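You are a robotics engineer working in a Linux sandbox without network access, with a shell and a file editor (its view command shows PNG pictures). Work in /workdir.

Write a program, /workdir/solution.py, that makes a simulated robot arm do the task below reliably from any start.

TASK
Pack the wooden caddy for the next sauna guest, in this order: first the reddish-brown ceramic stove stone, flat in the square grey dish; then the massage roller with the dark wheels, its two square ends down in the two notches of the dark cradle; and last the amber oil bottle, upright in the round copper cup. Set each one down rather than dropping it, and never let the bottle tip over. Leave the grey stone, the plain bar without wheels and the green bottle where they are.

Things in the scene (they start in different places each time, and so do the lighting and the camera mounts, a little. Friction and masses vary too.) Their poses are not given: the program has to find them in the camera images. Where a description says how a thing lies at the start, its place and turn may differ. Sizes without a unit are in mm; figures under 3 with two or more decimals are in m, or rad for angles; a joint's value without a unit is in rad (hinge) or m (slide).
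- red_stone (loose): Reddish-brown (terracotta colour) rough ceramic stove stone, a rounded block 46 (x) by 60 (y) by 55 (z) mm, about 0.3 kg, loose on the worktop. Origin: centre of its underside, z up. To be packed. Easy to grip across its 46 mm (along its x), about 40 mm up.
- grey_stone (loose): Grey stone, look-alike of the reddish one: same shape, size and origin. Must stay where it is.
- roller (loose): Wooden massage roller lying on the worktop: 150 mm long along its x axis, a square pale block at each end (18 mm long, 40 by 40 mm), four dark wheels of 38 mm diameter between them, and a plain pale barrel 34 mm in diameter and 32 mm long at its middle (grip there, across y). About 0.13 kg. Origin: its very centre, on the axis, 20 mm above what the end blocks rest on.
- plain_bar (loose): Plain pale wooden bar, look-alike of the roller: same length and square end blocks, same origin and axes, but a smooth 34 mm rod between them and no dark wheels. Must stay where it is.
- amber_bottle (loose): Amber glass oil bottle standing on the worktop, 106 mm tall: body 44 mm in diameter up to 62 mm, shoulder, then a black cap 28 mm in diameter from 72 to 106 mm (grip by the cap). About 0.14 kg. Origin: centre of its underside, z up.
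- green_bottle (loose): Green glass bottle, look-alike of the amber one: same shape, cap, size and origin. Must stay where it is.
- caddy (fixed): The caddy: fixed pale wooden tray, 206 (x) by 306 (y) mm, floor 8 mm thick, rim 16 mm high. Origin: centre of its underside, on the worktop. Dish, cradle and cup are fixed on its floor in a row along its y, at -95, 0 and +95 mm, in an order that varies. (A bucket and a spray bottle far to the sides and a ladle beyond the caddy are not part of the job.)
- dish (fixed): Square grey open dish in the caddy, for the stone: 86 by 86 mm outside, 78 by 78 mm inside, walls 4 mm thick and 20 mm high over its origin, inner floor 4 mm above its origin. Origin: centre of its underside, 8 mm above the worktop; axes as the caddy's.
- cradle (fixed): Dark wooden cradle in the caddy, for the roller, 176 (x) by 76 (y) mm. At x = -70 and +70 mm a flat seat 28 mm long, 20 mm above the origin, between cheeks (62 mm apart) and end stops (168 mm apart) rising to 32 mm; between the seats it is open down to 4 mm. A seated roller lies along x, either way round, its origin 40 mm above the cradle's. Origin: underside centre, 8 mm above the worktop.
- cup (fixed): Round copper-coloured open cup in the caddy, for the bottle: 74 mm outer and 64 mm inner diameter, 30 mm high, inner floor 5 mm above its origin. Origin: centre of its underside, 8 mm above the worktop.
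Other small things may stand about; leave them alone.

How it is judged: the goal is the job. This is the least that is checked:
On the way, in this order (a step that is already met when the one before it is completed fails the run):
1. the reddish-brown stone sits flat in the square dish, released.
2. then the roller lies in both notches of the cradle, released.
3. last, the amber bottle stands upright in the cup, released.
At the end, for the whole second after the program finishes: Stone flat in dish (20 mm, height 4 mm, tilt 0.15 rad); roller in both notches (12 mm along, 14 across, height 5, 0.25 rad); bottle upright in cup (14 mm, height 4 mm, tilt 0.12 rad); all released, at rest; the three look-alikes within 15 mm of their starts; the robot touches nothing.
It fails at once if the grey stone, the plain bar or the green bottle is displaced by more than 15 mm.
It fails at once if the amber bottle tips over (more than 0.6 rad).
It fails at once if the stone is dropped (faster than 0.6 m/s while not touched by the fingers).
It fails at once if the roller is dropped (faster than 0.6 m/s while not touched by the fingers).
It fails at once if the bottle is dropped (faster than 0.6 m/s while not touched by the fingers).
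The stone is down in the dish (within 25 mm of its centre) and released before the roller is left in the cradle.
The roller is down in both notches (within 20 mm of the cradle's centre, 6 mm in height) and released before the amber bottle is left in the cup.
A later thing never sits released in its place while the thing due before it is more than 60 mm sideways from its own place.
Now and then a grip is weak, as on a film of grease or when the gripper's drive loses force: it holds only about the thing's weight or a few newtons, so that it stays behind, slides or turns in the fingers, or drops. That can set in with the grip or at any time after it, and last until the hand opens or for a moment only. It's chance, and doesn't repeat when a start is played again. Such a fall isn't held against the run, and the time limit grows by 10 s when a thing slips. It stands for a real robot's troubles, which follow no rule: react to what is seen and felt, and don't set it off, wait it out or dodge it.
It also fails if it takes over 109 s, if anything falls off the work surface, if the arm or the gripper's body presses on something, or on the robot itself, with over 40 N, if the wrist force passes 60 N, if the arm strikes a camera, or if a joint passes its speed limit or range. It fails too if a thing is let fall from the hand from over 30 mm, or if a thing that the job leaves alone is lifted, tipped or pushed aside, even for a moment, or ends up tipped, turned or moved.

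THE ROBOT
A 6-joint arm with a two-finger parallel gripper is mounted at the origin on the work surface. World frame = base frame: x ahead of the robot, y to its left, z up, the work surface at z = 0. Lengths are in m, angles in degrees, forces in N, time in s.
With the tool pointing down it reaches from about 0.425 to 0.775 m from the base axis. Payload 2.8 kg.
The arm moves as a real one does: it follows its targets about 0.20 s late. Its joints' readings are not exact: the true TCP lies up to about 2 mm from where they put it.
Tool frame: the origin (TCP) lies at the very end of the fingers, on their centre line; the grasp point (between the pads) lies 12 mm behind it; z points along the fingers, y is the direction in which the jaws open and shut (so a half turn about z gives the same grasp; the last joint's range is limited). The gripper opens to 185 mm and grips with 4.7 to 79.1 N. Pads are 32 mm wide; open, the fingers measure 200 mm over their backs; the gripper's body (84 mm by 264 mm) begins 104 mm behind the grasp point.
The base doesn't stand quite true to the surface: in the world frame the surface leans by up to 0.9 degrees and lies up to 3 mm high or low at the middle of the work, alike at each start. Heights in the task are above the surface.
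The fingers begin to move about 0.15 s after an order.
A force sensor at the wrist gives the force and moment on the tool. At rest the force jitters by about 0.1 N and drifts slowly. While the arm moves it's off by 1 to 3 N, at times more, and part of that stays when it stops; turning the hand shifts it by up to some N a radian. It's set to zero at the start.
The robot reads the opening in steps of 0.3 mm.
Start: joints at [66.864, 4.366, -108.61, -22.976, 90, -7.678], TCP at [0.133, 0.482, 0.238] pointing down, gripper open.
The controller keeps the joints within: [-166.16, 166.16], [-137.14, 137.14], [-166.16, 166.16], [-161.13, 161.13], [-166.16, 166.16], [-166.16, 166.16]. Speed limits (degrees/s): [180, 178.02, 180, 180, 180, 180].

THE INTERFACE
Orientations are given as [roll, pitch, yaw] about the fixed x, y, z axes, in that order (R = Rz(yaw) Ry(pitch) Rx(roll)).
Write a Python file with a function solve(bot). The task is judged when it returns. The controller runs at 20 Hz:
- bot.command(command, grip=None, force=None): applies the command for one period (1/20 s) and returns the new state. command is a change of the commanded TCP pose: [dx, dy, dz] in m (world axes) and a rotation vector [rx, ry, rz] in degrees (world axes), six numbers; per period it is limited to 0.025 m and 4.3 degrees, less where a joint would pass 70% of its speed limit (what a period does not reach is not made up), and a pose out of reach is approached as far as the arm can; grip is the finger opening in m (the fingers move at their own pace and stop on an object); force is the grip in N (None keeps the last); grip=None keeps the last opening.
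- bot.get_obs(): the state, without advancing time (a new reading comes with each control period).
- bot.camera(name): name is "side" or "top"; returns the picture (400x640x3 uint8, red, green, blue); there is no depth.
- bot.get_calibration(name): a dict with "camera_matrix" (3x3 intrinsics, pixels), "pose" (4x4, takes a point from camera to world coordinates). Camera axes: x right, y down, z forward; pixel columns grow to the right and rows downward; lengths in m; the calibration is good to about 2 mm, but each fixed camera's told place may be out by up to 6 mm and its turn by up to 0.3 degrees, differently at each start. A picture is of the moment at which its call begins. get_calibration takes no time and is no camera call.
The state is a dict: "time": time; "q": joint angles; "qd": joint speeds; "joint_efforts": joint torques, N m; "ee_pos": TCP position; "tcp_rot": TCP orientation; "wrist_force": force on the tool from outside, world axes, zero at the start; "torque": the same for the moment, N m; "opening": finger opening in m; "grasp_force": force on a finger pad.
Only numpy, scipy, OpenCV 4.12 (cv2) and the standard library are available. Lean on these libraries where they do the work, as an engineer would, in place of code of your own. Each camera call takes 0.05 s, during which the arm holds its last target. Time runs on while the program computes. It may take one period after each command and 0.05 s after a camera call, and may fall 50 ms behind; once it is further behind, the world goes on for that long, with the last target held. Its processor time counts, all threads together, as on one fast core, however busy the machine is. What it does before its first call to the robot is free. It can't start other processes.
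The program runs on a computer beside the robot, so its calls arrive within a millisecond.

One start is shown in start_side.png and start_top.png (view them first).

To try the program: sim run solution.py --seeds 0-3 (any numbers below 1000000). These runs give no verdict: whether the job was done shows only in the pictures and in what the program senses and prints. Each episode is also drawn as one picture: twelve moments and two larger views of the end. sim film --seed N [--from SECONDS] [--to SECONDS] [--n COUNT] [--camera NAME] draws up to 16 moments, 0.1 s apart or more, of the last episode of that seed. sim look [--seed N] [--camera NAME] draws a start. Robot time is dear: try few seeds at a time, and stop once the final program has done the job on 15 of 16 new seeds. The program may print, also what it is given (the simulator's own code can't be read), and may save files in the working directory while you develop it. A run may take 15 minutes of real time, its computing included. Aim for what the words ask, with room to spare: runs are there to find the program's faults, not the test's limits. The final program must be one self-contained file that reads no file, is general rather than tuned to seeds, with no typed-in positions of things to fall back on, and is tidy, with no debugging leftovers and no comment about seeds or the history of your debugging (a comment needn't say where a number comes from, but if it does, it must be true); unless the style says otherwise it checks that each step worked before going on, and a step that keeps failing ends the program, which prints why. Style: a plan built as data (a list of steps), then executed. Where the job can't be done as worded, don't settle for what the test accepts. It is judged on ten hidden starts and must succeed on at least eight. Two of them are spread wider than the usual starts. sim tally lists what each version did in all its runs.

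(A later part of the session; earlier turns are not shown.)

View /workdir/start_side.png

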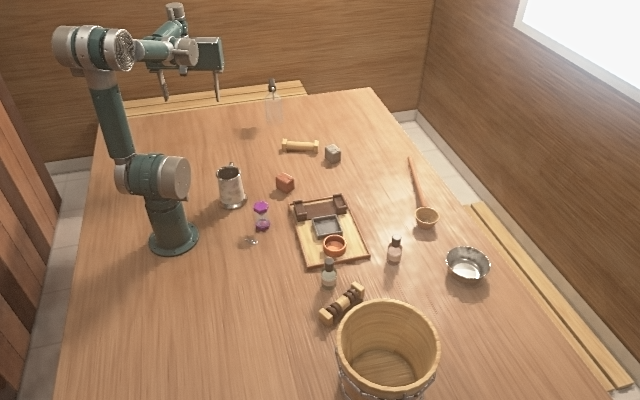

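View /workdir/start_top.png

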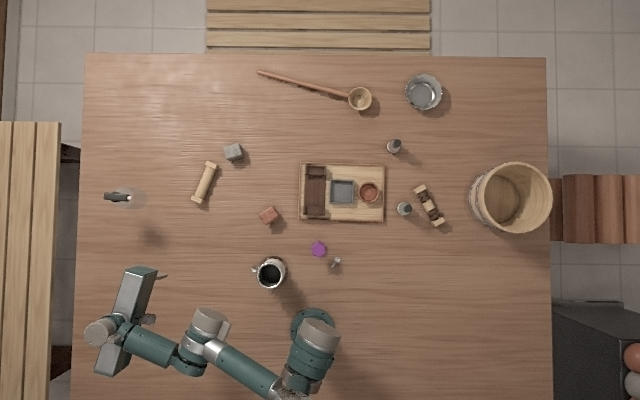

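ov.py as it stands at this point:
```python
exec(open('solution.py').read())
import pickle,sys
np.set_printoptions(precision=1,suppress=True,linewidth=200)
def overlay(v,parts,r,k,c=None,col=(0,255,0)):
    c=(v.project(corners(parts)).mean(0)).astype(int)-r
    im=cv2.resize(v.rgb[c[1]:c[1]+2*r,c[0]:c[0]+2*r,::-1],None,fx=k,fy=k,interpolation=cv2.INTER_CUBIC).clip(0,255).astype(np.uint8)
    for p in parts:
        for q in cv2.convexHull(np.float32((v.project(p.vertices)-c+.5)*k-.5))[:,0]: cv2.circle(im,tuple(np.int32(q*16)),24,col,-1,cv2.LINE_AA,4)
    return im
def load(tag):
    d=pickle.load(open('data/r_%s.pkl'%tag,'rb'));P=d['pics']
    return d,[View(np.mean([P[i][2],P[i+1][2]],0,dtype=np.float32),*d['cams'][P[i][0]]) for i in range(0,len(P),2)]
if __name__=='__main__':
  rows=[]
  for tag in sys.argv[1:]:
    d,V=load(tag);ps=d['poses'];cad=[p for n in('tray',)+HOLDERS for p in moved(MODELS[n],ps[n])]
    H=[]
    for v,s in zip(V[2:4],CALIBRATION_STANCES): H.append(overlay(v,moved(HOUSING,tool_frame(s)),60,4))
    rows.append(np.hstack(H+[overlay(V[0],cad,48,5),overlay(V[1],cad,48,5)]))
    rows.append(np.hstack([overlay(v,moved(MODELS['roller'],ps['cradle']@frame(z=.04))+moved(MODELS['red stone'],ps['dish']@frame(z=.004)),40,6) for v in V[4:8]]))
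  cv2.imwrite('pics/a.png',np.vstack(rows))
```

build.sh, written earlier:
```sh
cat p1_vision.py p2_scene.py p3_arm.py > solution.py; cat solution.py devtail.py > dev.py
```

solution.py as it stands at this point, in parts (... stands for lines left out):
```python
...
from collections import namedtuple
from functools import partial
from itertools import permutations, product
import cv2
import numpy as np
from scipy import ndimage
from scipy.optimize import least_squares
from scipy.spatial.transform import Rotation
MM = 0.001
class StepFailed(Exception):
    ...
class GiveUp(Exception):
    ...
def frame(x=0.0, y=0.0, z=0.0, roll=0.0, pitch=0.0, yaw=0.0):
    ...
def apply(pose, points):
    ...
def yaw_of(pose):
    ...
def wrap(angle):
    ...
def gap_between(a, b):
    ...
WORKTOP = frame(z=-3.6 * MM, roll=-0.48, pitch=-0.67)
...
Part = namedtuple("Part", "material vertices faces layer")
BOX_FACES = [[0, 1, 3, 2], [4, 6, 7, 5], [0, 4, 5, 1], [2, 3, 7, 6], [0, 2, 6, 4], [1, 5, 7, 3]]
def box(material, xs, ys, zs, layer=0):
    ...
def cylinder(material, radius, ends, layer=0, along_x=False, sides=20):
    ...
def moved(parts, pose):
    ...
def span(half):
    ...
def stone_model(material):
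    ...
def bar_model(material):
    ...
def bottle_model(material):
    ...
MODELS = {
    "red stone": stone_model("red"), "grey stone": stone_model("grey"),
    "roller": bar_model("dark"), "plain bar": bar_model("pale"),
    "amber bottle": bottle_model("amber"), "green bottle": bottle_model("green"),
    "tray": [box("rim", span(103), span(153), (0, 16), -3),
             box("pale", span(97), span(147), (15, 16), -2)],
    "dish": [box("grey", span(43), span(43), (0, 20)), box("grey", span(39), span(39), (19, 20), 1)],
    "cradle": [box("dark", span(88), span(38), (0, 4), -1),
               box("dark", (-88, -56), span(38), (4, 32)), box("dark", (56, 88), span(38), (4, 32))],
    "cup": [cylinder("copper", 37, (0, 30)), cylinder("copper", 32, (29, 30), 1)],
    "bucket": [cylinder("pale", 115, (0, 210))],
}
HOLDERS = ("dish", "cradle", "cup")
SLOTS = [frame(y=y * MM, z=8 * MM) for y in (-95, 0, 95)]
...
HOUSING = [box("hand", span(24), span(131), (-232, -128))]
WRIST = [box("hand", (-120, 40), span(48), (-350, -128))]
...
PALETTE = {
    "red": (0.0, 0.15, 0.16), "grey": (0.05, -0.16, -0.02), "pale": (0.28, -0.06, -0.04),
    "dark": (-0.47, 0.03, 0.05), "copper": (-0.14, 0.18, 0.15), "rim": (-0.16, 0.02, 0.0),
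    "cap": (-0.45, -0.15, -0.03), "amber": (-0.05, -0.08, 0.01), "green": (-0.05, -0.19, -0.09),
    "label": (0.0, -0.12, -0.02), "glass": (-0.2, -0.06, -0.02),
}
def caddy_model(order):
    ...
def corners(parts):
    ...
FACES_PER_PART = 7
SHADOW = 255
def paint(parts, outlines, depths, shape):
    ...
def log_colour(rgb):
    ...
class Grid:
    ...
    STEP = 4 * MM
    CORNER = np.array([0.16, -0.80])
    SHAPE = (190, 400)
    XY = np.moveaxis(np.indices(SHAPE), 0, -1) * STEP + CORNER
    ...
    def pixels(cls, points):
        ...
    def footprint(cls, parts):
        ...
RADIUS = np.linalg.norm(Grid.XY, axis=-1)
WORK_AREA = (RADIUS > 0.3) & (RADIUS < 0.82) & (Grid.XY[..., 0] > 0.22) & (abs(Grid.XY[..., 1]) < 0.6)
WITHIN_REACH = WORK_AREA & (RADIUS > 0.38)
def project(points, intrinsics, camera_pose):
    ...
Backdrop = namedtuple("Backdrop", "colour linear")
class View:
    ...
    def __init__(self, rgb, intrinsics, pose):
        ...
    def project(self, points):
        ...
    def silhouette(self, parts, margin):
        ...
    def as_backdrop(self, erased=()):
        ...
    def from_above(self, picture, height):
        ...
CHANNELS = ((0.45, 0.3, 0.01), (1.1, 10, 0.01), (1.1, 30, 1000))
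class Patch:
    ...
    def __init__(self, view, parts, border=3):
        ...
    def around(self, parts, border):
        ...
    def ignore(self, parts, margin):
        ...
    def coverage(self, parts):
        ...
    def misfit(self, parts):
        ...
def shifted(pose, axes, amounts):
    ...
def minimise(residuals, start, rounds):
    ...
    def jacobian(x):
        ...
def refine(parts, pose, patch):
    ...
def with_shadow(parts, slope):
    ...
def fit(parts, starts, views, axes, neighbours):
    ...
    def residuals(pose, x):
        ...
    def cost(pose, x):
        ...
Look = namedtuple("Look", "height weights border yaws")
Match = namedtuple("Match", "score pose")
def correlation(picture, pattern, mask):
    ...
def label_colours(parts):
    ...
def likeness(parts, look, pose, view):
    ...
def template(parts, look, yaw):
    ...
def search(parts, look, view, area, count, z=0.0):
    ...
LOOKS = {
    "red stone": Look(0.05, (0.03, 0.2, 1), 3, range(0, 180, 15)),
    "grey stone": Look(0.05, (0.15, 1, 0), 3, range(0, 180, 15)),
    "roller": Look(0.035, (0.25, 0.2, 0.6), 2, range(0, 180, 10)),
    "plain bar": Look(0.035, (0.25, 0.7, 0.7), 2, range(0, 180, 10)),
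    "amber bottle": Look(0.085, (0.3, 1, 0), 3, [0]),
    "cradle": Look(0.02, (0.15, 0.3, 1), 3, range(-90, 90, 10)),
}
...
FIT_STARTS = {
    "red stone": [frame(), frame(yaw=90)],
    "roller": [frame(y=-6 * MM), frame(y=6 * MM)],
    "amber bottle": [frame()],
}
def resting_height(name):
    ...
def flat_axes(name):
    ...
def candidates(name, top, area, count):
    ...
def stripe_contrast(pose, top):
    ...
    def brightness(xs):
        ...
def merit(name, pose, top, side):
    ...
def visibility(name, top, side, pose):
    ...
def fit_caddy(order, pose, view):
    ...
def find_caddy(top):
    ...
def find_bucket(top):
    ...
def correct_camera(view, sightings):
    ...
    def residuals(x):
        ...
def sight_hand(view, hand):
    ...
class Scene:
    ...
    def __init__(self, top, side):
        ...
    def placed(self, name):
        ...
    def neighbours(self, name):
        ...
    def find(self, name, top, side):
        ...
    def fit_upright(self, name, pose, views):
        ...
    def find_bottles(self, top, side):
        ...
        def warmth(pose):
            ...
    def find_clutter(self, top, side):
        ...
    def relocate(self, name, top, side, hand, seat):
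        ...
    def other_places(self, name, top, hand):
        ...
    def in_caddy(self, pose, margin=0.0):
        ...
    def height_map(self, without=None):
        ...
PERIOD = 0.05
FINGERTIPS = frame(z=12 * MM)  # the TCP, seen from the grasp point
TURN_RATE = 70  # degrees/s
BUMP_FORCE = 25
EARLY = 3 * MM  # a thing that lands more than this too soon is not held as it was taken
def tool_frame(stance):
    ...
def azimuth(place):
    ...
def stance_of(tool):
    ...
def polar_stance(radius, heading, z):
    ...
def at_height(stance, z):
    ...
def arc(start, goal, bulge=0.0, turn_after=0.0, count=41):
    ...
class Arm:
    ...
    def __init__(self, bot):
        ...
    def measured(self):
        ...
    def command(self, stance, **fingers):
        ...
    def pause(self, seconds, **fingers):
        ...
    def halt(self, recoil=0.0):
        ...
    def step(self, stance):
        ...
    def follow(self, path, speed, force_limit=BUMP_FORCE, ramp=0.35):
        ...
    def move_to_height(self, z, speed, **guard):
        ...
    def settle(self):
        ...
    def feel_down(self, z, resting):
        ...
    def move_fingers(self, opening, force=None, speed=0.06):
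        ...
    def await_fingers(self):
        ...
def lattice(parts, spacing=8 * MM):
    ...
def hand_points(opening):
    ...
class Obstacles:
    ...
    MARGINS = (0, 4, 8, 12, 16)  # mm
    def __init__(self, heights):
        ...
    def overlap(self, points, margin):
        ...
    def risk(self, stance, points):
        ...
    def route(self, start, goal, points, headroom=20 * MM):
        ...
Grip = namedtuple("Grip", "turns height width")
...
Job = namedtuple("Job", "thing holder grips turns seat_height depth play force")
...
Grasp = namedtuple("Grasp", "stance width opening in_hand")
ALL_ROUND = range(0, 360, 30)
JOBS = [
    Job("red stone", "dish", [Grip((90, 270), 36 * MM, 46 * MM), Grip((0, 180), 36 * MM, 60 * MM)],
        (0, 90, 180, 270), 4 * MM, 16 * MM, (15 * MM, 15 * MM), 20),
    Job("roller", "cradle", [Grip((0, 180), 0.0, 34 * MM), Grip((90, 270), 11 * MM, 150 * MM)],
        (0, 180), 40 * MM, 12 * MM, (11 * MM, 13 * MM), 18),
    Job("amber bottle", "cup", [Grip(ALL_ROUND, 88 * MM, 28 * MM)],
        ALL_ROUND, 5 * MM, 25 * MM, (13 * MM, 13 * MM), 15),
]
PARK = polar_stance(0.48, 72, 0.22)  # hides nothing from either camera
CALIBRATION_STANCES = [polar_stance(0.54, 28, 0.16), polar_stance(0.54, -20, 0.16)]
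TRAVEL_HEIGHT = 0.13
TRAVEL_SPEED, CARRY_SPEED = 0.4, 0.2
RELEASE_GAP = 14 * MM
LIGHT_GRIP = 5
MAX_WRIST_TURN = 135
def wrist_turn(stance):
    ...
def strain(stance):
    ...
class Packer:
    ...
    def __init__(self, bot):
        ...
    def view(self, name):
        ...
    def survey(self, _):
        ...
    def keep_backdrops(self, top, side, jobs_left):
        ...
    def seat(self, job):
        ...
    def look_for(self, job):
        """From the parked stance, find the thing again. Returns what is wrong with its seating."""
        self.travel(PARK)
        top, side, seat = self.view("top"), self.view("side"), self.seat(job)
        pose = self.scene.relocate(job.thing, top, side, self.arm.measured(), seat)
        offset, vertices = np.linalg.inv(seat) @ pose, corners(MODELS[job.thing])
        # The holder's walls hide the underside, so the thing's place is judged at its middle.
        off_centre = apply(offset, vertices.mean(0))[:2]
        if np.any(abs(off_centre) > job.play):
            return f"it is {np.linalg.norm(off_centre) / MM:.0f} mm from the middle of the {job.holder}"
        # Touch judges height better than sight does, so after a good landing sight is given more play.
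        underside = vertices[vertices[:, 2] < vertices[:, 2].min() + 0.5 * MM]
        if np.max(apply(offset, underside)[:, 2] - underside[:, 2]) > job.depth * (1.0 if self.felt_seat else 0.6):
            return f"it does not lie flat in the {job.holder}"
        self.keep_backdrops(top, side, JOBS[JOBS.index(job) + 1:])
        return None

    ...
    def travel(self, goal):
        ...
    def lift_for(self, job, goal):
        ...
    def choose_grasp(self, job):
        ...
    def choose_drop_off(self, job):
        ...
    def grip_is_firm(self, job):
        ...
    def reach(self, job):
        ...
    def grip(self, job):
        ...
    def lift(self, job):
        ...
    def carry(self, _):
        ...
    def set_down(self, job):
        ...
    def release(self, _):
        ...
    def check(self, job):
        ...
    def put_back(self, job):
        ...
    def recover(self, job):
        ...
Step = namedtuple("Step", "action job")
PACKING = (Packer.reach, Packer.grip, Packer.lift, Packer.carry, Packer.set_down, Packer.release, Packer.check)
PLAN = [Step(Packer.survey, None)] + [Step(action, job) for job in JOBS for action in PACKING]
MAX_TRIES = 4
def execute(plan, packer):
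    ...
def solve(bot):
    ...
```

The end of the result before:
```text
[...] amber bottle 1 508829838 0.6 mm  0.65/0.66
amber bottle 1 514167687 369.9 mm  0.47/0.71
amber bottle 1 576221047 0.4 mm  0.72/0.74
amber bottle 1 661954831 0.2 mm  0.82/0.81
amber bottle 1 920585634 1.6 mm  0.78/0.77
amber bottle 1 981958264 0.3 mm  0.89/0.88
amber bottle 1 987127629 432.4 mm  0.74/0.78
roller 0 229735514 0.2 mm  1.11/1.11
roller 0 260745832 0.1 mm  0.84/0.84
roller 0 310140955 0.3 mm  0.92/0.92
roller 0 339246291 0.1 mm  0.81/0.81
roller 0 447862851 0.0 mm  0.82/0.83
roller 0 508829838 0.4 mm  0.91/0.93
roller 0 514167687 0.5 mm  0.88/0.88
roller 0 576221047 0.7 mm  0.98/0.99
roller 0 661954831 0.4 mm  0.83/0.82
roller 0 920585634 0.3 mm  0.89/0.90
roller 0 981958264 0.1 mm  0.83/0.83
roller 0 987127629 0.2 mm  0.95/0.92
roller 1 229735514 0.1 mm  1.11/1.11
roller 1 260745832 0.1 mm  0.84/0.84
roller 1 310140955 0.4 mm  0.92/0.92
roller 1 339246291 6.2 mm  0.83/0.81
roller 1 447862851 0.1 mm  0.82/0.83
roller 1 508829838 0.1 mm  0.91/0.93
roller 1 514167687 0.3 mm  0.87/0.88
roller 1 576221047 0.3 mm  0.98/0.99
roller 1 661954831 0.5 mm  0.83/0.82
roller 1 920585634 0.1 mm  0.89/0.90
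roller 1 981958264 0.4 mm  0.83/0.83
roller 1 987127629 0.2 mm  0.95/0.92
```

```bash
cd /workdir && cat > t16.py <<'E'
from ov import *
import copy
rows=[]
for tag in ('260745832','514167687','987127629'):
    d,V=load(tag)
    S0=Scene(V[0],load(tag)[1][1]);B=[v.as_backdrop([S0.placed(j.thing) for j in JOBS]) for v in V[:2]]
    r=[r for r in d['rels'] if r[0]=='red stone'][-1];n=r[1]
    t,s=V[n//2-2:n//2];t.backdrop,s.backdrop=B;job=JOBS[2]
    seat=S0.poses[job.holder]@frame(z=job.seat_height)
    S=copy.copy(S0);S.poses=dict(r[2]);S.poses['red stone']=S.poses['dish']@frame(z=.004)
    print(S.poses[job.thing][:3,3]*1e3,S0.poses[job.thing][:3,3]*1e3)
    P=S.relocate(job.thing,t,s,tool_frame(PARK),seat);print(P[:3,3]*1e3)
    rows.append(np.hstack([overlay(v,moved(MODELS[job.thing][1::2],p),40,4) for p in (S0.poses[job.thing],P) for v in (t,s)]))
cv2.imwrite('pics/a.png',np.vstack(rows))
E
python3 t16.py
```

View /workdir/pics/a.png

```text
[496.2 256.2   0. ] [496.2 256.1   0. ]
[570.1  68.5   9.1]
[ 314.9 -341.3    0. ] [ 314.2 -341.5    0. ]
[500.3 -21.7   9.8]
[334.7 380.6   0. ] [335.  381.7   0. ]
[477.8 -26.5  26.7]
```

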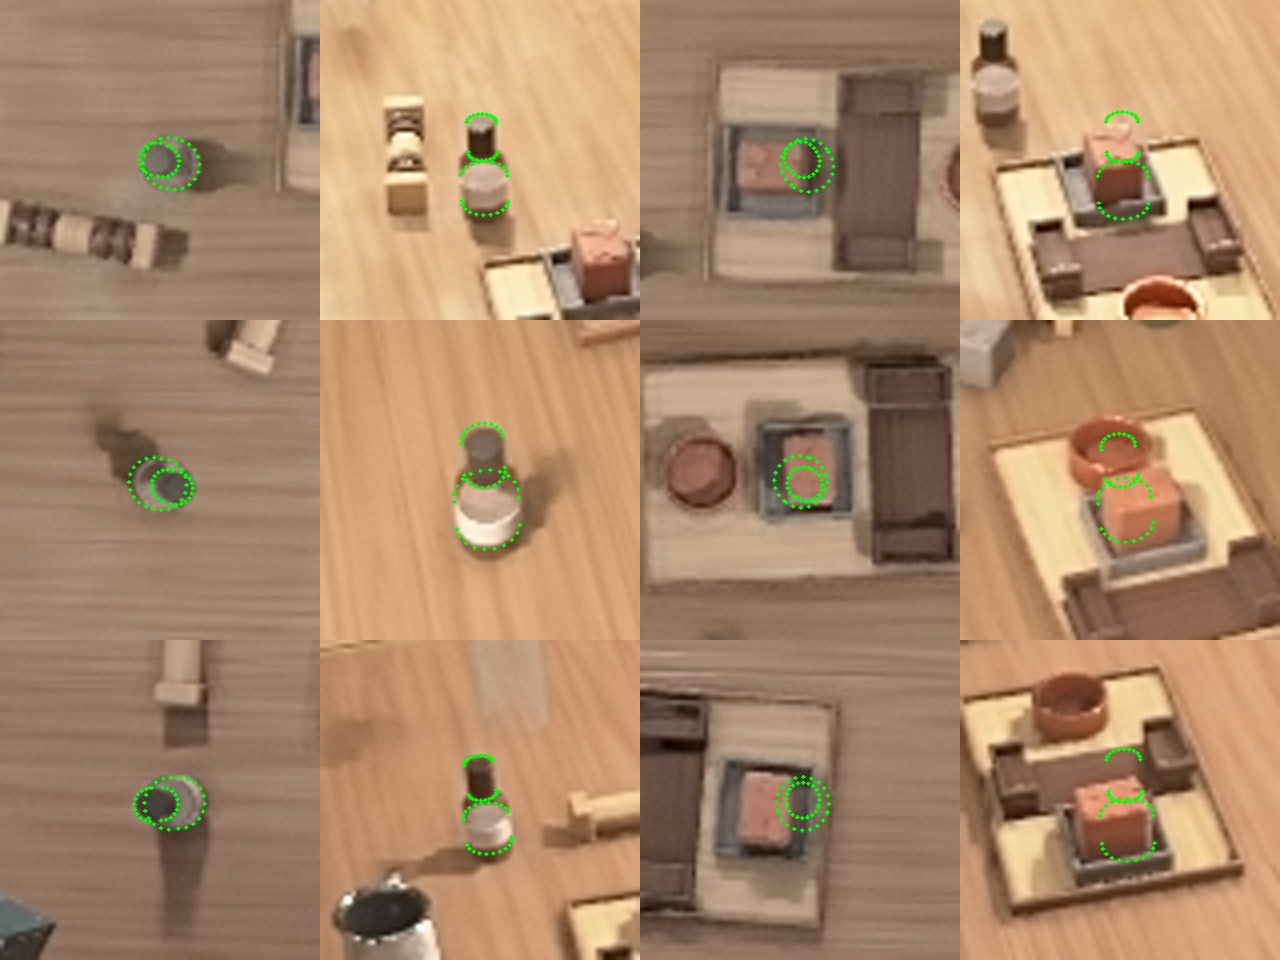

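```bash
cd /workdir && cat > ftail3.py <<'E'

ONCE=[0]
def FAULT(s,g,f):
    if STEP[0]==('lift','amber bottle') and ONCE[0]<22:
        ONCE[0]+=1
        return (0.04 if ONCE[0]<16 else 0.0),f
    return g,f
E
cat dev.py ftail3.py > fault3.py; sim run fault3.py --seeds 215
```

```text
seed 215: ran (71.7 s, 5.45 s of it while the program computed)
  peaks (forces smoothed over 0.04 s; joint_speed as a share of its limit): {'wrist_N': 6.32, 'joint_speed': 0.31}
  printed:
      6.9 survey   pk  5.0 
     10.6 reach    pk  5.8 [ 425.  -154.2   24.   -28.4   -0. ] [46. 74.]
     11.7 grip     pk  4.1 w 45.9 F 20.0 [ 2.7 -2.2  0.9]
     14.7 carry    pk  5.9 z 76 yaw 4 w 45.9 F 20.0
     17.3 set_down pk  5.7 early 0.0 Fz 5.6
          seen red stone [ 2.1 -1.   0.6 -2.9  1.9 87.6] merit 0.85
     22.3 check    pk  5.2 
     27.2 reach    pk  3.6 [610.2 356.2   8.   40.7  -0. ] [34. 62.]
     28.4 grip     pk  1.8 w 33.7 F 18.0 [ 1.5 -0.5 -0.1]
     33.1 carry    pk  4.5 z 136 yaw 4 w 33.7 F 18.0
     38.2 set_down pk  6.5 early -0.5 Fz 5.2
          seen roller [ 0.5 -1.9  0.8  0.9 -0.2  0.1] merit 0.90
     43.9 check    pk  5.3 
     48.6 reach    pk  4.0 [627.2 215.1  76.   30.   -0. ] [28. 56.]
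     49.7 grip     pk  3.3 w 27.8 F 15.0 [ 2.1 -0.6 -0.3]
    amber bottle: lift failed: it slipped out of the fingers
          seen amber bottle [ 22.7 118.7 -13.    0.    0.   -3.7] merit 0.52
     58.8 reach    pk  3.7 [627.9 213.2  76.   30.   -0. ] [28. 56.]
     59.9 grip     pk  3.3 w 27.8 F 15.0 [ 2.2 -0.8 -0.1]
     62.5 carry    pk  3.5 z 138 yaw 34 w 27.8 F 15.0
     65.9 set_down pk  3.0 early -3.4 Fz 0.7
          seen amber bottle [ 1.   0.3 15.8  2.1 -1.1 -3.7] merit 0.84
     70.4 check    pk  4.6 
    Done: stone, roller and bottle were each seen in their place.
    log 418982015
seed 215 drawn, picture: /workdir/pics/film_80_215.png
1 run
```

```bash
cd /workdir && cat > t17.py <<'E'
from ov import *
d,V=load('418982015')
W=np.linalg.inv(WORKTOP)
L=[(s,o) for s,o in d['log'] if s[1]=='amber bottle' and s[0] in('grip','set_down','release','carry') and o['time']>58]
for s,o in L[::2]: print(s[0],'%.2f'%o['time'],apply(W,o['ee_pos'])*1e3,o['wrist_force'],'%.1f %.1f'%(o['opening']*1e3,o['grasp_force']))
r=d['rels'][-1];n=r[1]
cv2.imwrite('pics/a.png',np.hstack([overlay(v,moved(MODELS['amber bottle'][1::2],r[3][1]),25,12) for v in V[n//2-2:n//2]]))
E
python3 t17.py
```

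View /workdir/pics/a.png

```text
grip 58.82 [628.8 211.6  75.4] [ 1.9 -0.5 -0. ] 55.8 0.0
grip 58.92 [628.8 211.6  75.4] [ 2.  -0.6 -0. ] 55.8 0.0
grip 59.02 [628.8 211.6  75.3] [ 2.1 -0.7  0.1] 51.5 0.0
grip 59.12 [628.8 211.6  75.2] [ 2.2 -0.7  0. ] 45.6 0.0
grip 59.22 [628.8 211.6  75.2] [ 2.1 -0.8  0. ] 39.6 0.0
grip 59.32 [628.8 211.6  75.2] [ 2.1 -0.8 -0. ] 33.7 0.0
grip 59.42 [628.7 211.6  75.2] [ 2.7 -1.9 -0.4] 27.8 7.2
grip 59.52 [628.7 211.7  75.2] [ 2.1 -0.8 -0.2] 27.8 15.0
grip 59.62 [628.7 211.7  75.2] [ 2.1 -0.8 -0.1] 27.8 15.0
grip 59.72 [628.7 211.7  75.2] [ 2.1 -0.9 -0.3] 27.8 15.0
grip 59.82 [628.7 211.7  75.2] [ 2.2 -0.8 -0.1] 27.8 15.0
carry 61.07 [629.4 211.1 134.3] [ 2.5 -0.9 -0.7] 27.8 15.0
carry 61.17 [629.1 211.1 136.1] [ 2.1 -0.7 -1.5] 27.8 15.0
carry 61.27 [628.8 211.  136.6] [ 2.1 -0.6 -1.5] 27.8 15.0
carry 61.37 [629.6 209.5 138.2] [ 2.2  0.3 -1.3] 27.8 15.0
carry 61.47 [629.1 202.7 138.5] [ 1.8  0.4 -2.2] 27.8 15.0
carry 61.57 [627.9 190.5 137.7] [ 2.3  0.3 -1.5] 27.8 15.0
carry 61.67 [626.5 174.4 137.3] [ 2.1 -0.2 -1.3] 27.8 15.0
carry 61.77 [624.9 156.8 137.4] [ 1.2 -1.1 -0.9] 27.8 15.0
carry 61.87 [622.7 138.9 137.5] [ 1.8 -0.9 -2.2] 27.8 15.0
carry 61.97 [620.  122.  137.5] [ 1.6 -0.9 -0.7] 27.8 15.0
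carry 62.07 [617.5 108.3 137.5] [ 1.6 -1.1 -2. ] 27.8 15.0
carry 62.17 [615.6  99.1 137.4] [ 2.2 -1.1 -1.6] 27.8 15.0
carry 62.27 [614.5  94.6 137.3] [ 2.2 -0.8 -1.4] 27.8 15.0
carry 62.37 [614.   92.9 137.2] [ 2.2 -0.7 -1.5] 27.8 15.0
carry 62.47 [613.8  92.4 137.1] [ 2.1 -0.4 -1.3] 27.8 15.0
set_down 62.57 [613.7  92.2 137.1] [ 2.1 -0.5 -1.6] 27.8 15.0
set_down 62.67 [613.5  92.2 137.3] [ 2.  -0.4 -1.2] 27.8 15.0
set_down 62.77 [613.3  92.2 136.8] [ 2.1 -0.4 -1.5] 27.8 15.0
set_down 62.87 [613.6  92.3 136.5] [ 2.1 -0.8 -0.8] 27.8 15.0
set_down 62.97 [613.6  92.3 134.2] [ 1.8 -0.9 -1.3] 27.8 15.0
set_down 63.07 [613.2  92.3 130.5] [ 1.9 -0.7 -1.5] 27.8 15.0
set_down 63.17 [612.9  92.3 127.1] [ 2.1 -0.6 -1.5] 27.8 15.0
set_down 63.27 [612.9  92.3 124.3] [ 2.  -0.7 -1.7] 27.8 15.0
set_down 63.37 [612.9  92.4 121.7] [ 2.1 -0.4 -1.2] 27.8 15.0
set_down 63.47 [612.9  92.4 119.1] [ 1.5 -0.4 -1.1] 27.8 15.0
set_down 63.57 [612.9  92.4 116.5] [ 2.2 -0.  -1.1] 27.8 15.0
set_down 63.67 [612.9  92.4 114. ] [ 2.  -0.6 -1.4] 27.8 15.0
set_down 63.77 [612.9  92.4 111.5] [ 2.3 -0.5 -1.4] 27.8 15.0
set_down 63.87 [612.8  92.5 109. ] [ 2.1 -0.3 -1.7] 27.8 15.0
set_down 63.97 [612.9  92.5 106.5] [ 2.  -0.7 -1.2] 27.8 15.0
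set_down 64.07 [612.8  92.5 104. ] [ 2.3 -0.9 -1.5] 27.8 15.0
set_down 64.17 [612.8  92.5 101.5] [ 2.2 -0.5 -1.5] 27.8 15.0
set_down 64.27 [612.8  92.6  99.1] [ 1.8 -0.8 -1.2] 27.8 15.0
set_down 64.37 [612.8  92.4  96.8] [ 2.1 -0.7 -1.3] 27.8 15.0
set_down 64.47 [612.8  92.5  95. ] [ 2.3 -0.7 -1.5] 27.8 15.0
set_down 64.57 [612.8  92.4  93.7] [ 2.2 -0.5 -1.6] 27.8 15.0
set_down 64.67 [612.8  92.5  92.6] [ 2.3 -0.6 -1.4] 27.8 15.0
set_down 64.77 [612.9  92.5  91.8] [ 2.  -0.4 -1.3] 27.8 15.0
set_down 64.87 [612.9  92.5  91.1] [ 2.1 -0.6 -1.4] 27.8 15.0
set_down 64.97 [612.9  92.5  90.3] [ 2.  -0.7 -1.1] 27.8 15.0
set_down 65.07 [612.8  92.5  89.6] [ 2.2 -0.7 -1.2] 27.8 15.0
set_down 65.17 [612.8  92.5  88.9] [ 2.1 -0.7 -1.1] 27.8 15.0
set_down 65.27 [612.9  92.5  88.2] [ 2.3 -0.2  0. ] 27.8 15.0
set_down 65.37 [613.3  92.5  88. ] [ 1.7 -0.5  1.6] 27.8 15.0
set_down 65.47 [613.3  92.6  87.3] [ 1.9 -0.2  1.6] 27.8 15.0
set_down 65.57 [613.1  92.5  86.4] [ 2.2 -0.5  1.5] 27.8 15.0
set_down 65.67 [612.9  92.4  85.6] [ 2.4 -1.1  1.2] 27.8 15.0
set_down 65.77 [612.9  92.4  85.6] [ 2.2 -0.9  0.7] 27.8 15.0
set_down 65.87 [612.9  92.4  85.6] [ 2.2 -0.7  0.7] 27.8 15.0
release 65.97 [612.9  92.4  85.6] [ 2.1 -0.8  0.6] 27.8 15.0
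release 66.07 [612.9  92.4  85.6] [ 2.2 -0.8 -0.1] 29.3 0.0
release 66.17 [612.7  92.4  85.4] [ 2.  -0.8 -0.4] 34.6 0.0
release 66.27 [612.4  92.4  85.2] [ 2.4 -0.6  0. ] 40.2 0.0
release 66.37 [612.3  92.3  85.1] [ 2.2 -0.3  0.1] 41.5 0.0
release 66.47 [612.3  91.9  85. ] [ 2.3 -0.5  0.1] 41.8 0.0
release 66.57 [612.3  91.7  85.2] [ 2.1 -0.6  0. ] 41.8 0.0
```

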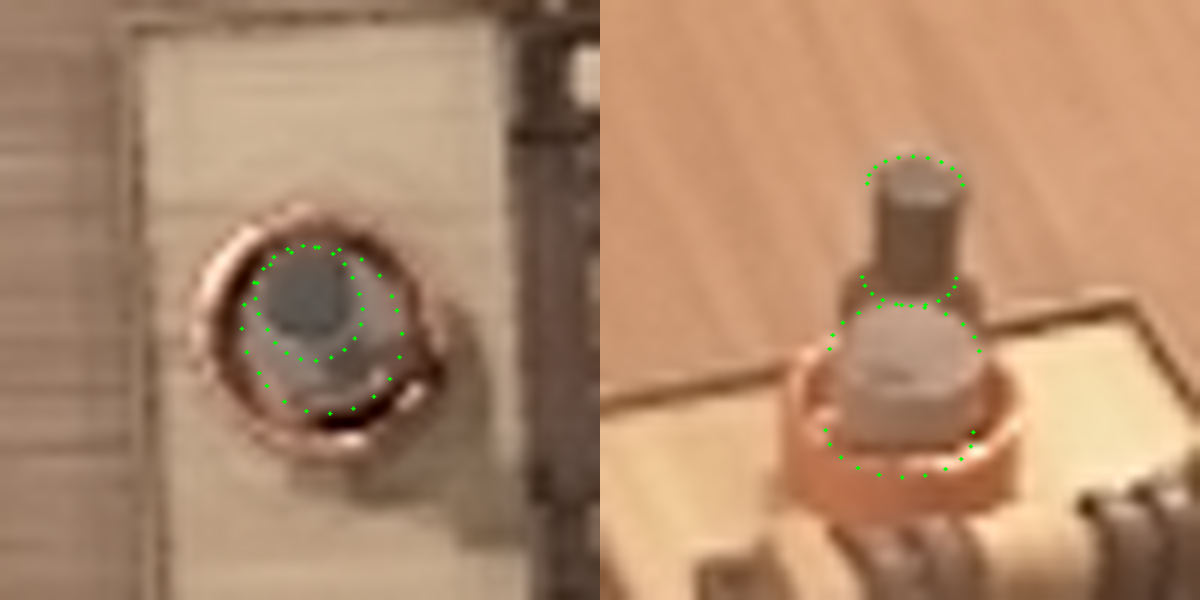

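```bash
cd /workdir && sed -i 's/(1.0 if self.felt_seat else 0.6)/(1.0 if self.felt_seat else 0.8)/' p3_arm.py && sh build.sh && awk 'length>120' solution.py; sim run solution.py --seeds 216-219; sim tally | tail -1
```

```text
seed 216: ran (68.18 s, 5.68 s of it while the program computed)
  peaks (forces smoothed over 0.04 s; joint_speed as a share of its limit): {'wrist_N': 7.83, 'joint_speed': 0.39}
  printed:
    Done: stone, roller and bottle were each seen in their place.
seed 217: ran (62.26 s, 7.06 s of it while the program computed)
  peaks (forces smoothed over 0.04 s; joint_speed as a share of its limit): {'wrist_N': 8.03, 'joint_speed': 0.23}
  printed:
    Done: stone, roller and bottle were each seen in their place.
seed 218: ran (67.45 s, 5.1 s of it while the program computed)
  peaks (forces smoothed over 0.04 s; joint_speed as a share of its limit): {'wrist_N': 7.83, 'joint_speed': 0.26}
  printed:
    Done: stone, roller and bottle were each seen in their place.
seed 219: ran (68.95 s, 6.05 s of it while the program computed)
  peaks (forces smoothed over 0.04 s; joint_speed as a share of its limit): {'wrist_N': 11.33, 'joint_speed': 0.4}
  printed:
    Done: stone, roller and bottle were each seen in their place.
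seed 216 drawn, picture: /workdir/pics/film_84_216.png
seed 217 drawn, picture: /workdir/pics/film_84_217.png
seed 218 drawn, picture: /workdir/pics/film_84_218.png
seed 219 drawn, picture: /workdir/pics/film_84_219.png
4 run
version 17, solution.py as it stands: 4 runs, on seeds 216-219; peak wrist force 11 N, highest fall 0 mm, largest shift of a thing to be left alone 0 mm
```

```bash
cd /workdir && sim run solution.py --seeds 220-223 | grep -v "peaks\|printed:"; sim tally | tail -1
```

```text
seed 220: ran (79.83 s, 6.13 s of it while the program computed)
    red stone: lift failed: it slipped out of the fingers
    Done: stone, roller and bottle were each seen in their place.
seed 221: ran (61.93 s, 5.78 s of it while the program computed)
    Done: stone, roller and bottle were each seen in their place.
seed 222: ran (67.88 s, 6.33 s of it while the program computed)
    Done: stone, roller and bottle were each seen in their place.
seed 223: ran (94.44 s, 6.39 s of it while the program computed)
    red stone: lift failed: it slipped out of the fingers
    red stone: lift failed: it slipped out of the fingers
    Done: stone, roller and bottle were each seen in their place.
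seed 220 drawn, picture: /workdir/pics/film_88_220.png
seed 221 drawn, picture: /workdir/pics/film_88_221.png
seed 222 drawn, picture: /workdir/pics/film_88_222.png
seed 223 drawn, picture: /workdir/pics/film_88_223.png
4 run
version 17, solution.py as it stands: 8 runs, on seeds 216-223; peak wrist force 11 N, highest fall 0 mm, largest shift of a thing to be left alone 0 mm
```

```bash
cd /workdir && sim run solution.py --seeds 224-227 | grep -v "peaks\|printed:"; sim tally | tail -1
```

View /workdir/pics/film_88_223.png

```text
seed 224: ran (69.48 s, 7.08 s of it while the program computed)
    amber bottle: the grip is weak; taking a fresh one
    Done: stone, roller and bottle were each seen in their place.
seed 225: ran (68.82 s, 6.27 s of it while the program computed)
    amber bottle: the grip is weak; taking a fresh one
    Done: stone, roller and bottle were each seen in their place.
seed 226: ran (71.53 s, 6.33 s of it while the program computed)
    Done: stone, roller and bottle were each seen in their place.
seed 227: ran (64.19 s, 7.39 s of it while the program computed)
    Done: stone, roller and bottle were each seen in their place.
seed 224 drawn, picture: /workdir/pics/film_92_224.png
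seed 225 drawn, picture: /workdir/pics/film_92_225.png
seed 226 drawn, picture: /workdir/pics/film_92_226.png
seed 227 drawn, picture: /workdir/pics/film_92_227.png
4 run
version 17, solution.py as it stands: 12 runs, on seeds 216-227; peak wrist force 11 N, highest fall 0 mm, largest shift of a thing to be left alone 0 mm
```

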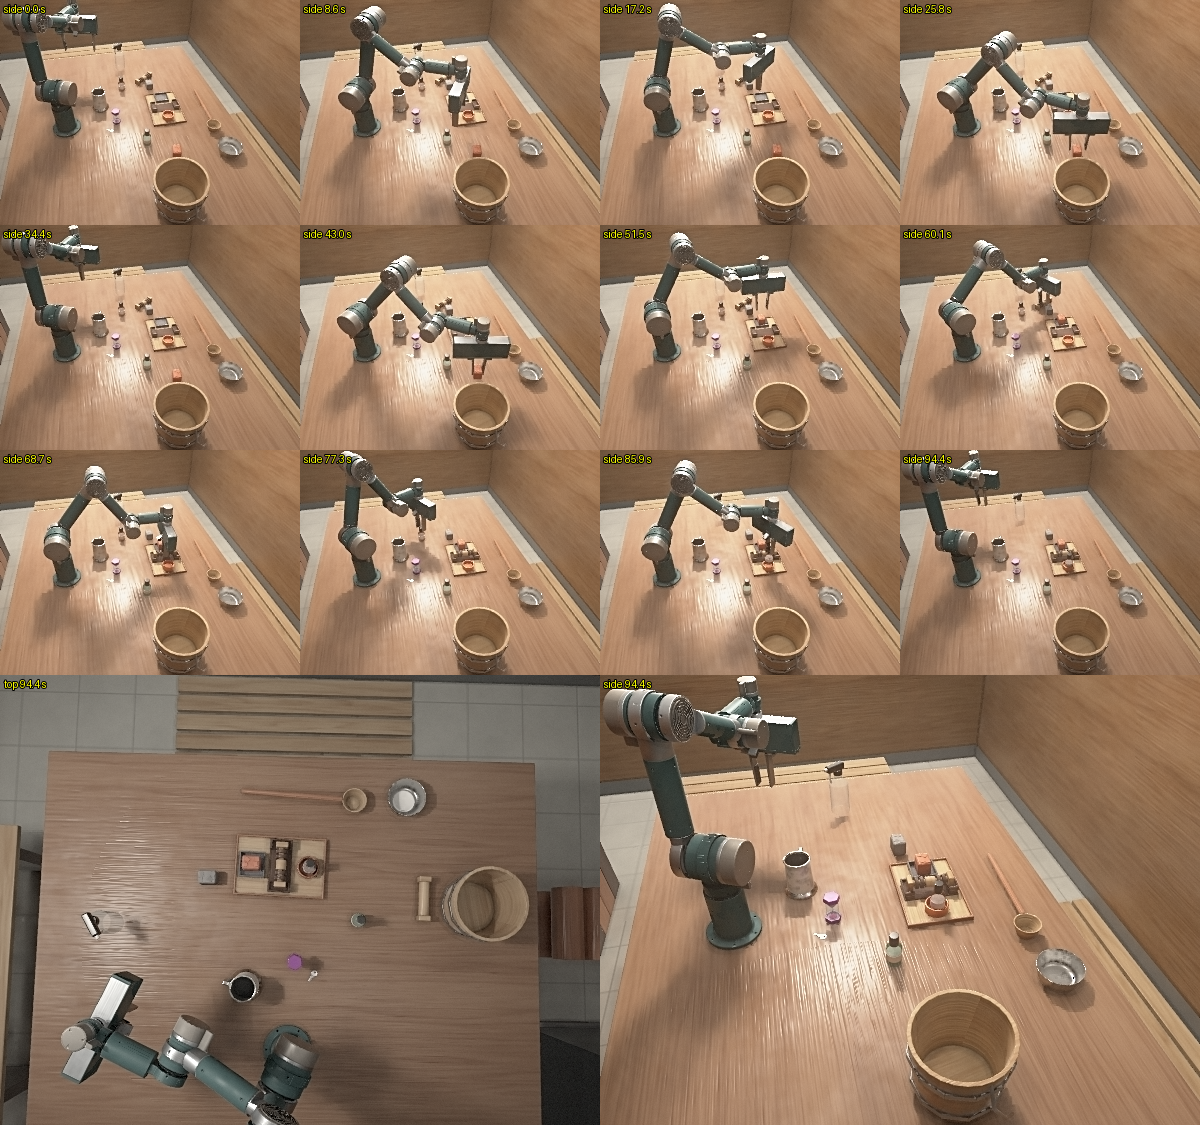

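```bash
cd /workdir && sim run solution.py --seeds 228-231 | grep -v "peaks\|printed:"; sim tally | tail -6
python3 - <<'E'
import cv2,glob,numpy as np
T=[]
for s in range(216,232):
    im=cv2.imread(sorted(glob.glob(f'pics/film_*_{s}.png'))[-1])
    a=im[800:960,190:390];b=im[820:980,840:1040]
    T.append(cv2.putText(cv2.resize(np.hstack([a,b]),None,fx=1.6,fy=1.6,interpolation=cv2.INTER_CUBIC),str(s),(5,22),0,.7,(255,255,255),2))
T+=[T[0]*0]*2
cv2.imwrite('pics/a.png',np.vstack([np.hstack(T[i:i+3]) for i in range(0,18,3)]))
E
```

View /workdir/pics/a.png

```text
seed 228: ran (67.19 s, 6.19 s of it while the program computed)
    Done: stone, roller and bottle were each seen in their place.
seed 229: ran (71.45 s, 5.25 s of it while the program computed)
    Done: stone, roller and bottle were each seen in their place.
seed 230: ran (64.23 s, 5.93 s of it while the program computed)
    Done: stone, roller and bottle were each seen in their place.
seed 231: ran (66.19 s, 6.64 s of it while the program computed)
    red stone: the grip is weak; taking a fresh one
    roller: the grip is weak; taking a fresh one
    roller: the grip is weak; taking a fresh one
    Done: stone, roller and bottle were each seen in their place.
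seed 228 drawn, picture: /workdir/pics/film_96_228.png
seed 229 drawn, picture: /workdir/pics/film_96_229.png
seed 230 drawn, picture: /workdir/pics/film_96_230.png
seed 231 drawn, picture: /workdir/pics/film_96_231.png
4 run
version 12, fault2.py: 1 runs, on seeds 14; peak wrist force 12 N, highest fall 0 mm, largest shift of a thing to be left alone 0 mm
version 13, solution.py: 12 runs, on seeds 200-211; peak wrist force 15 N, highest fall 0 mm, largest shift of a thing to be left alone 0 mm
version 14, dev.py: 1 runs, on seeds 208; peak wrist force 8 N, highest fall 0 mm, largest shift of a thing to be left alone 0 mm
version 15, solution.py: 4 runs, on seeds 212-215; peak wrist force 8 N, highest fall 0 mm, largest shift of a thing to be left alone 0 mm
version 16, fault3.py: 1 runs, on seeds 215; peak wrist force 6 N, highest fall 0 mm, largest shift of a thing to be left alone 0 mm
version 17, solution.py as it stands: 16 runs, on seeds 216-231; peak wrist force 14 N, highest fall 0 mm, largest shift of a thing to be left alone 0 mm
```

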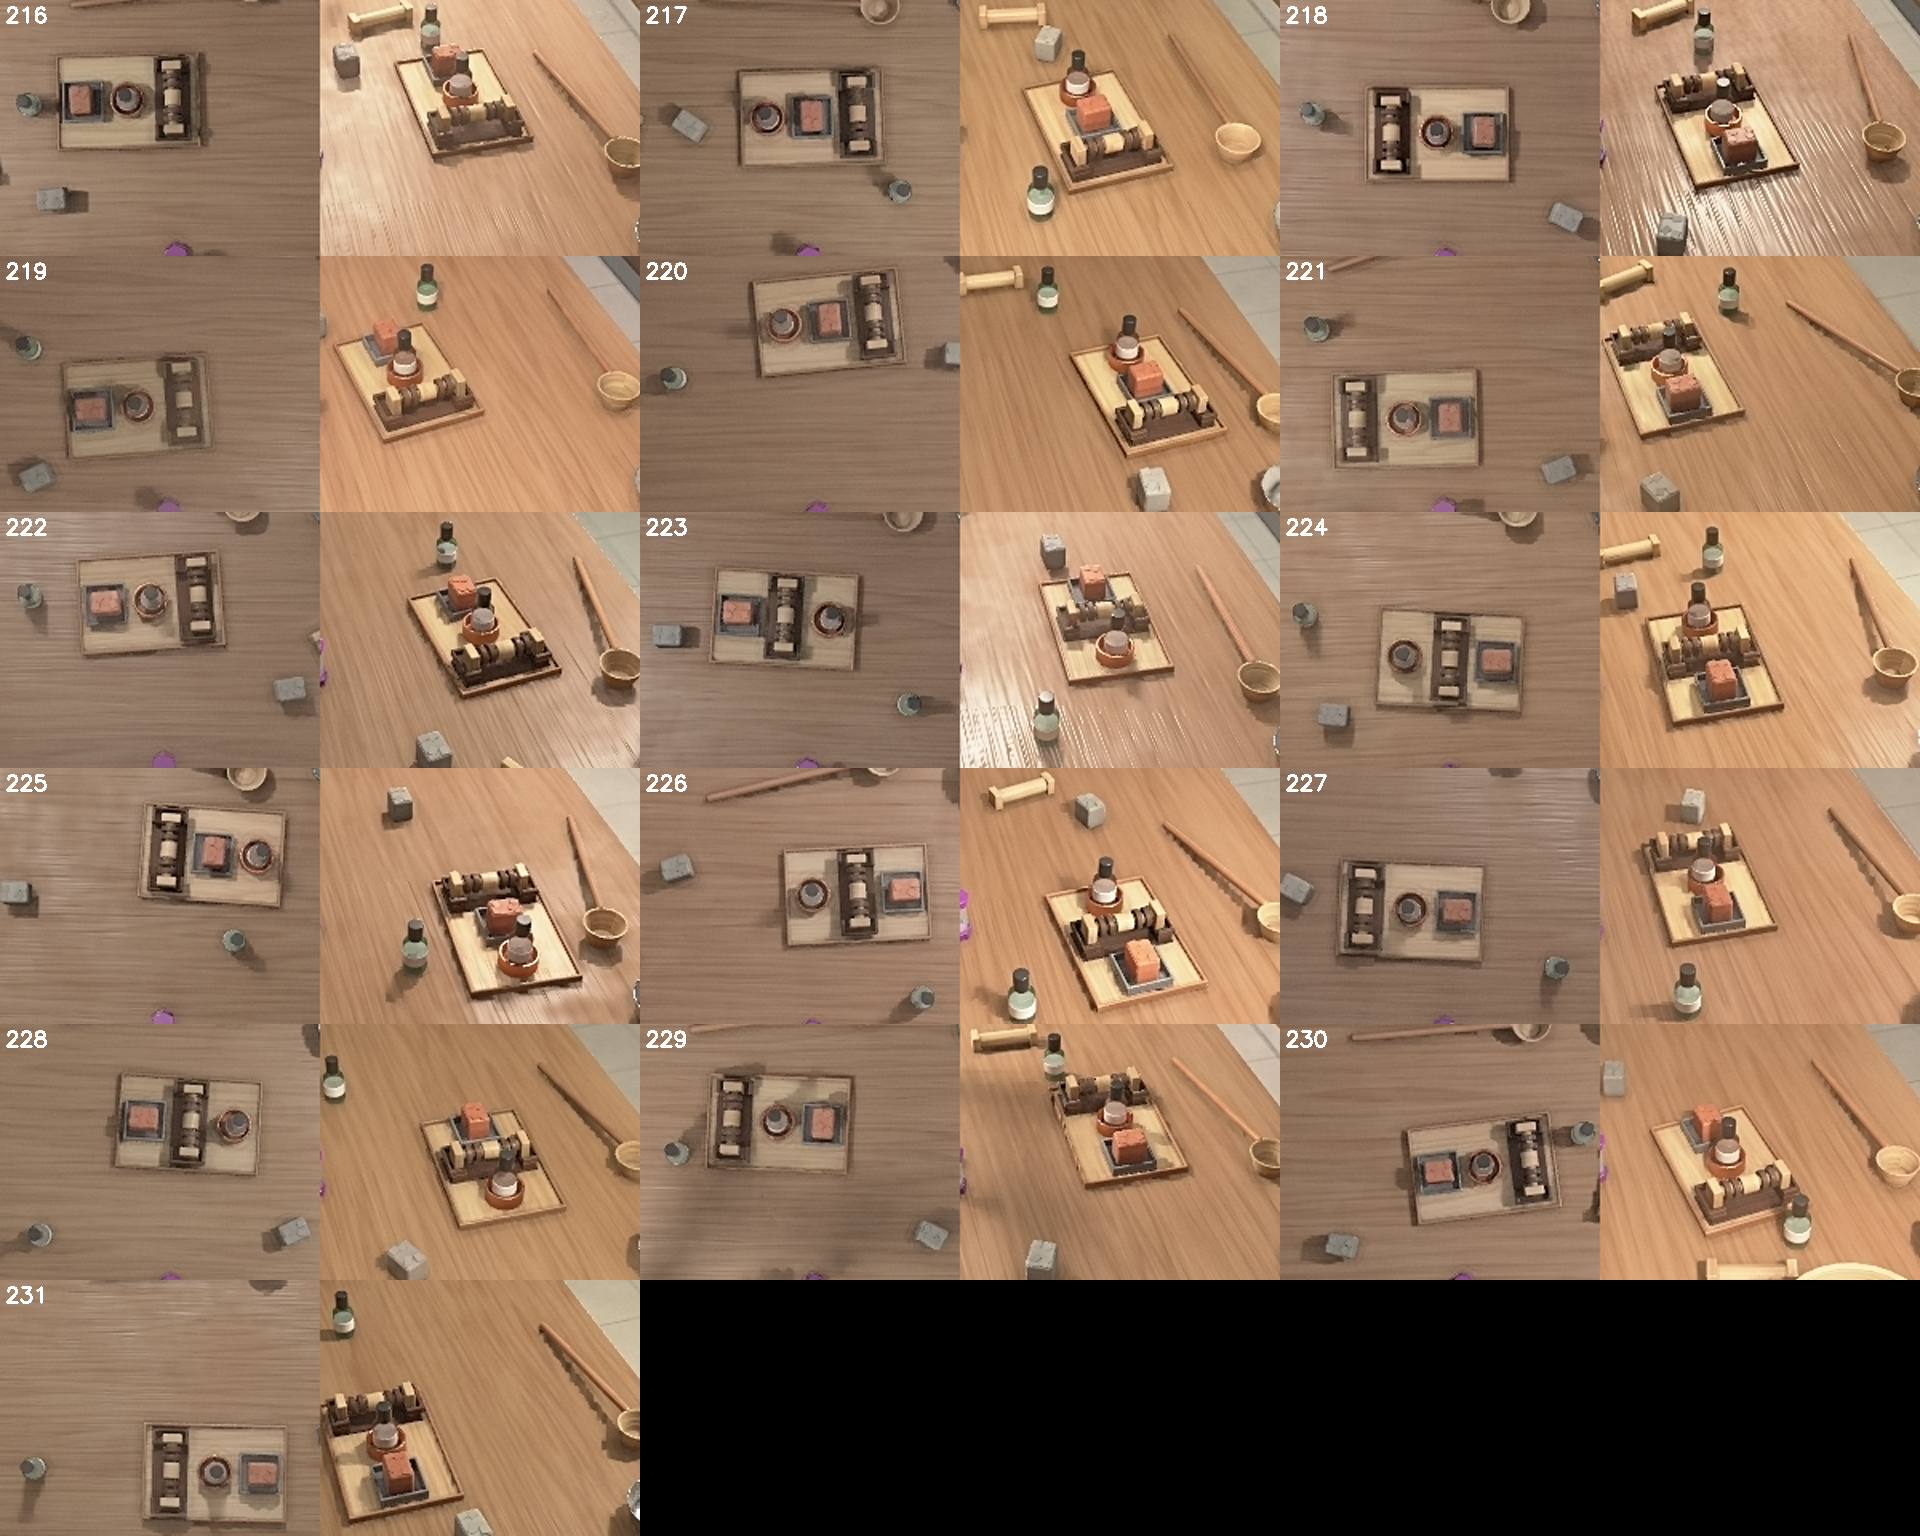

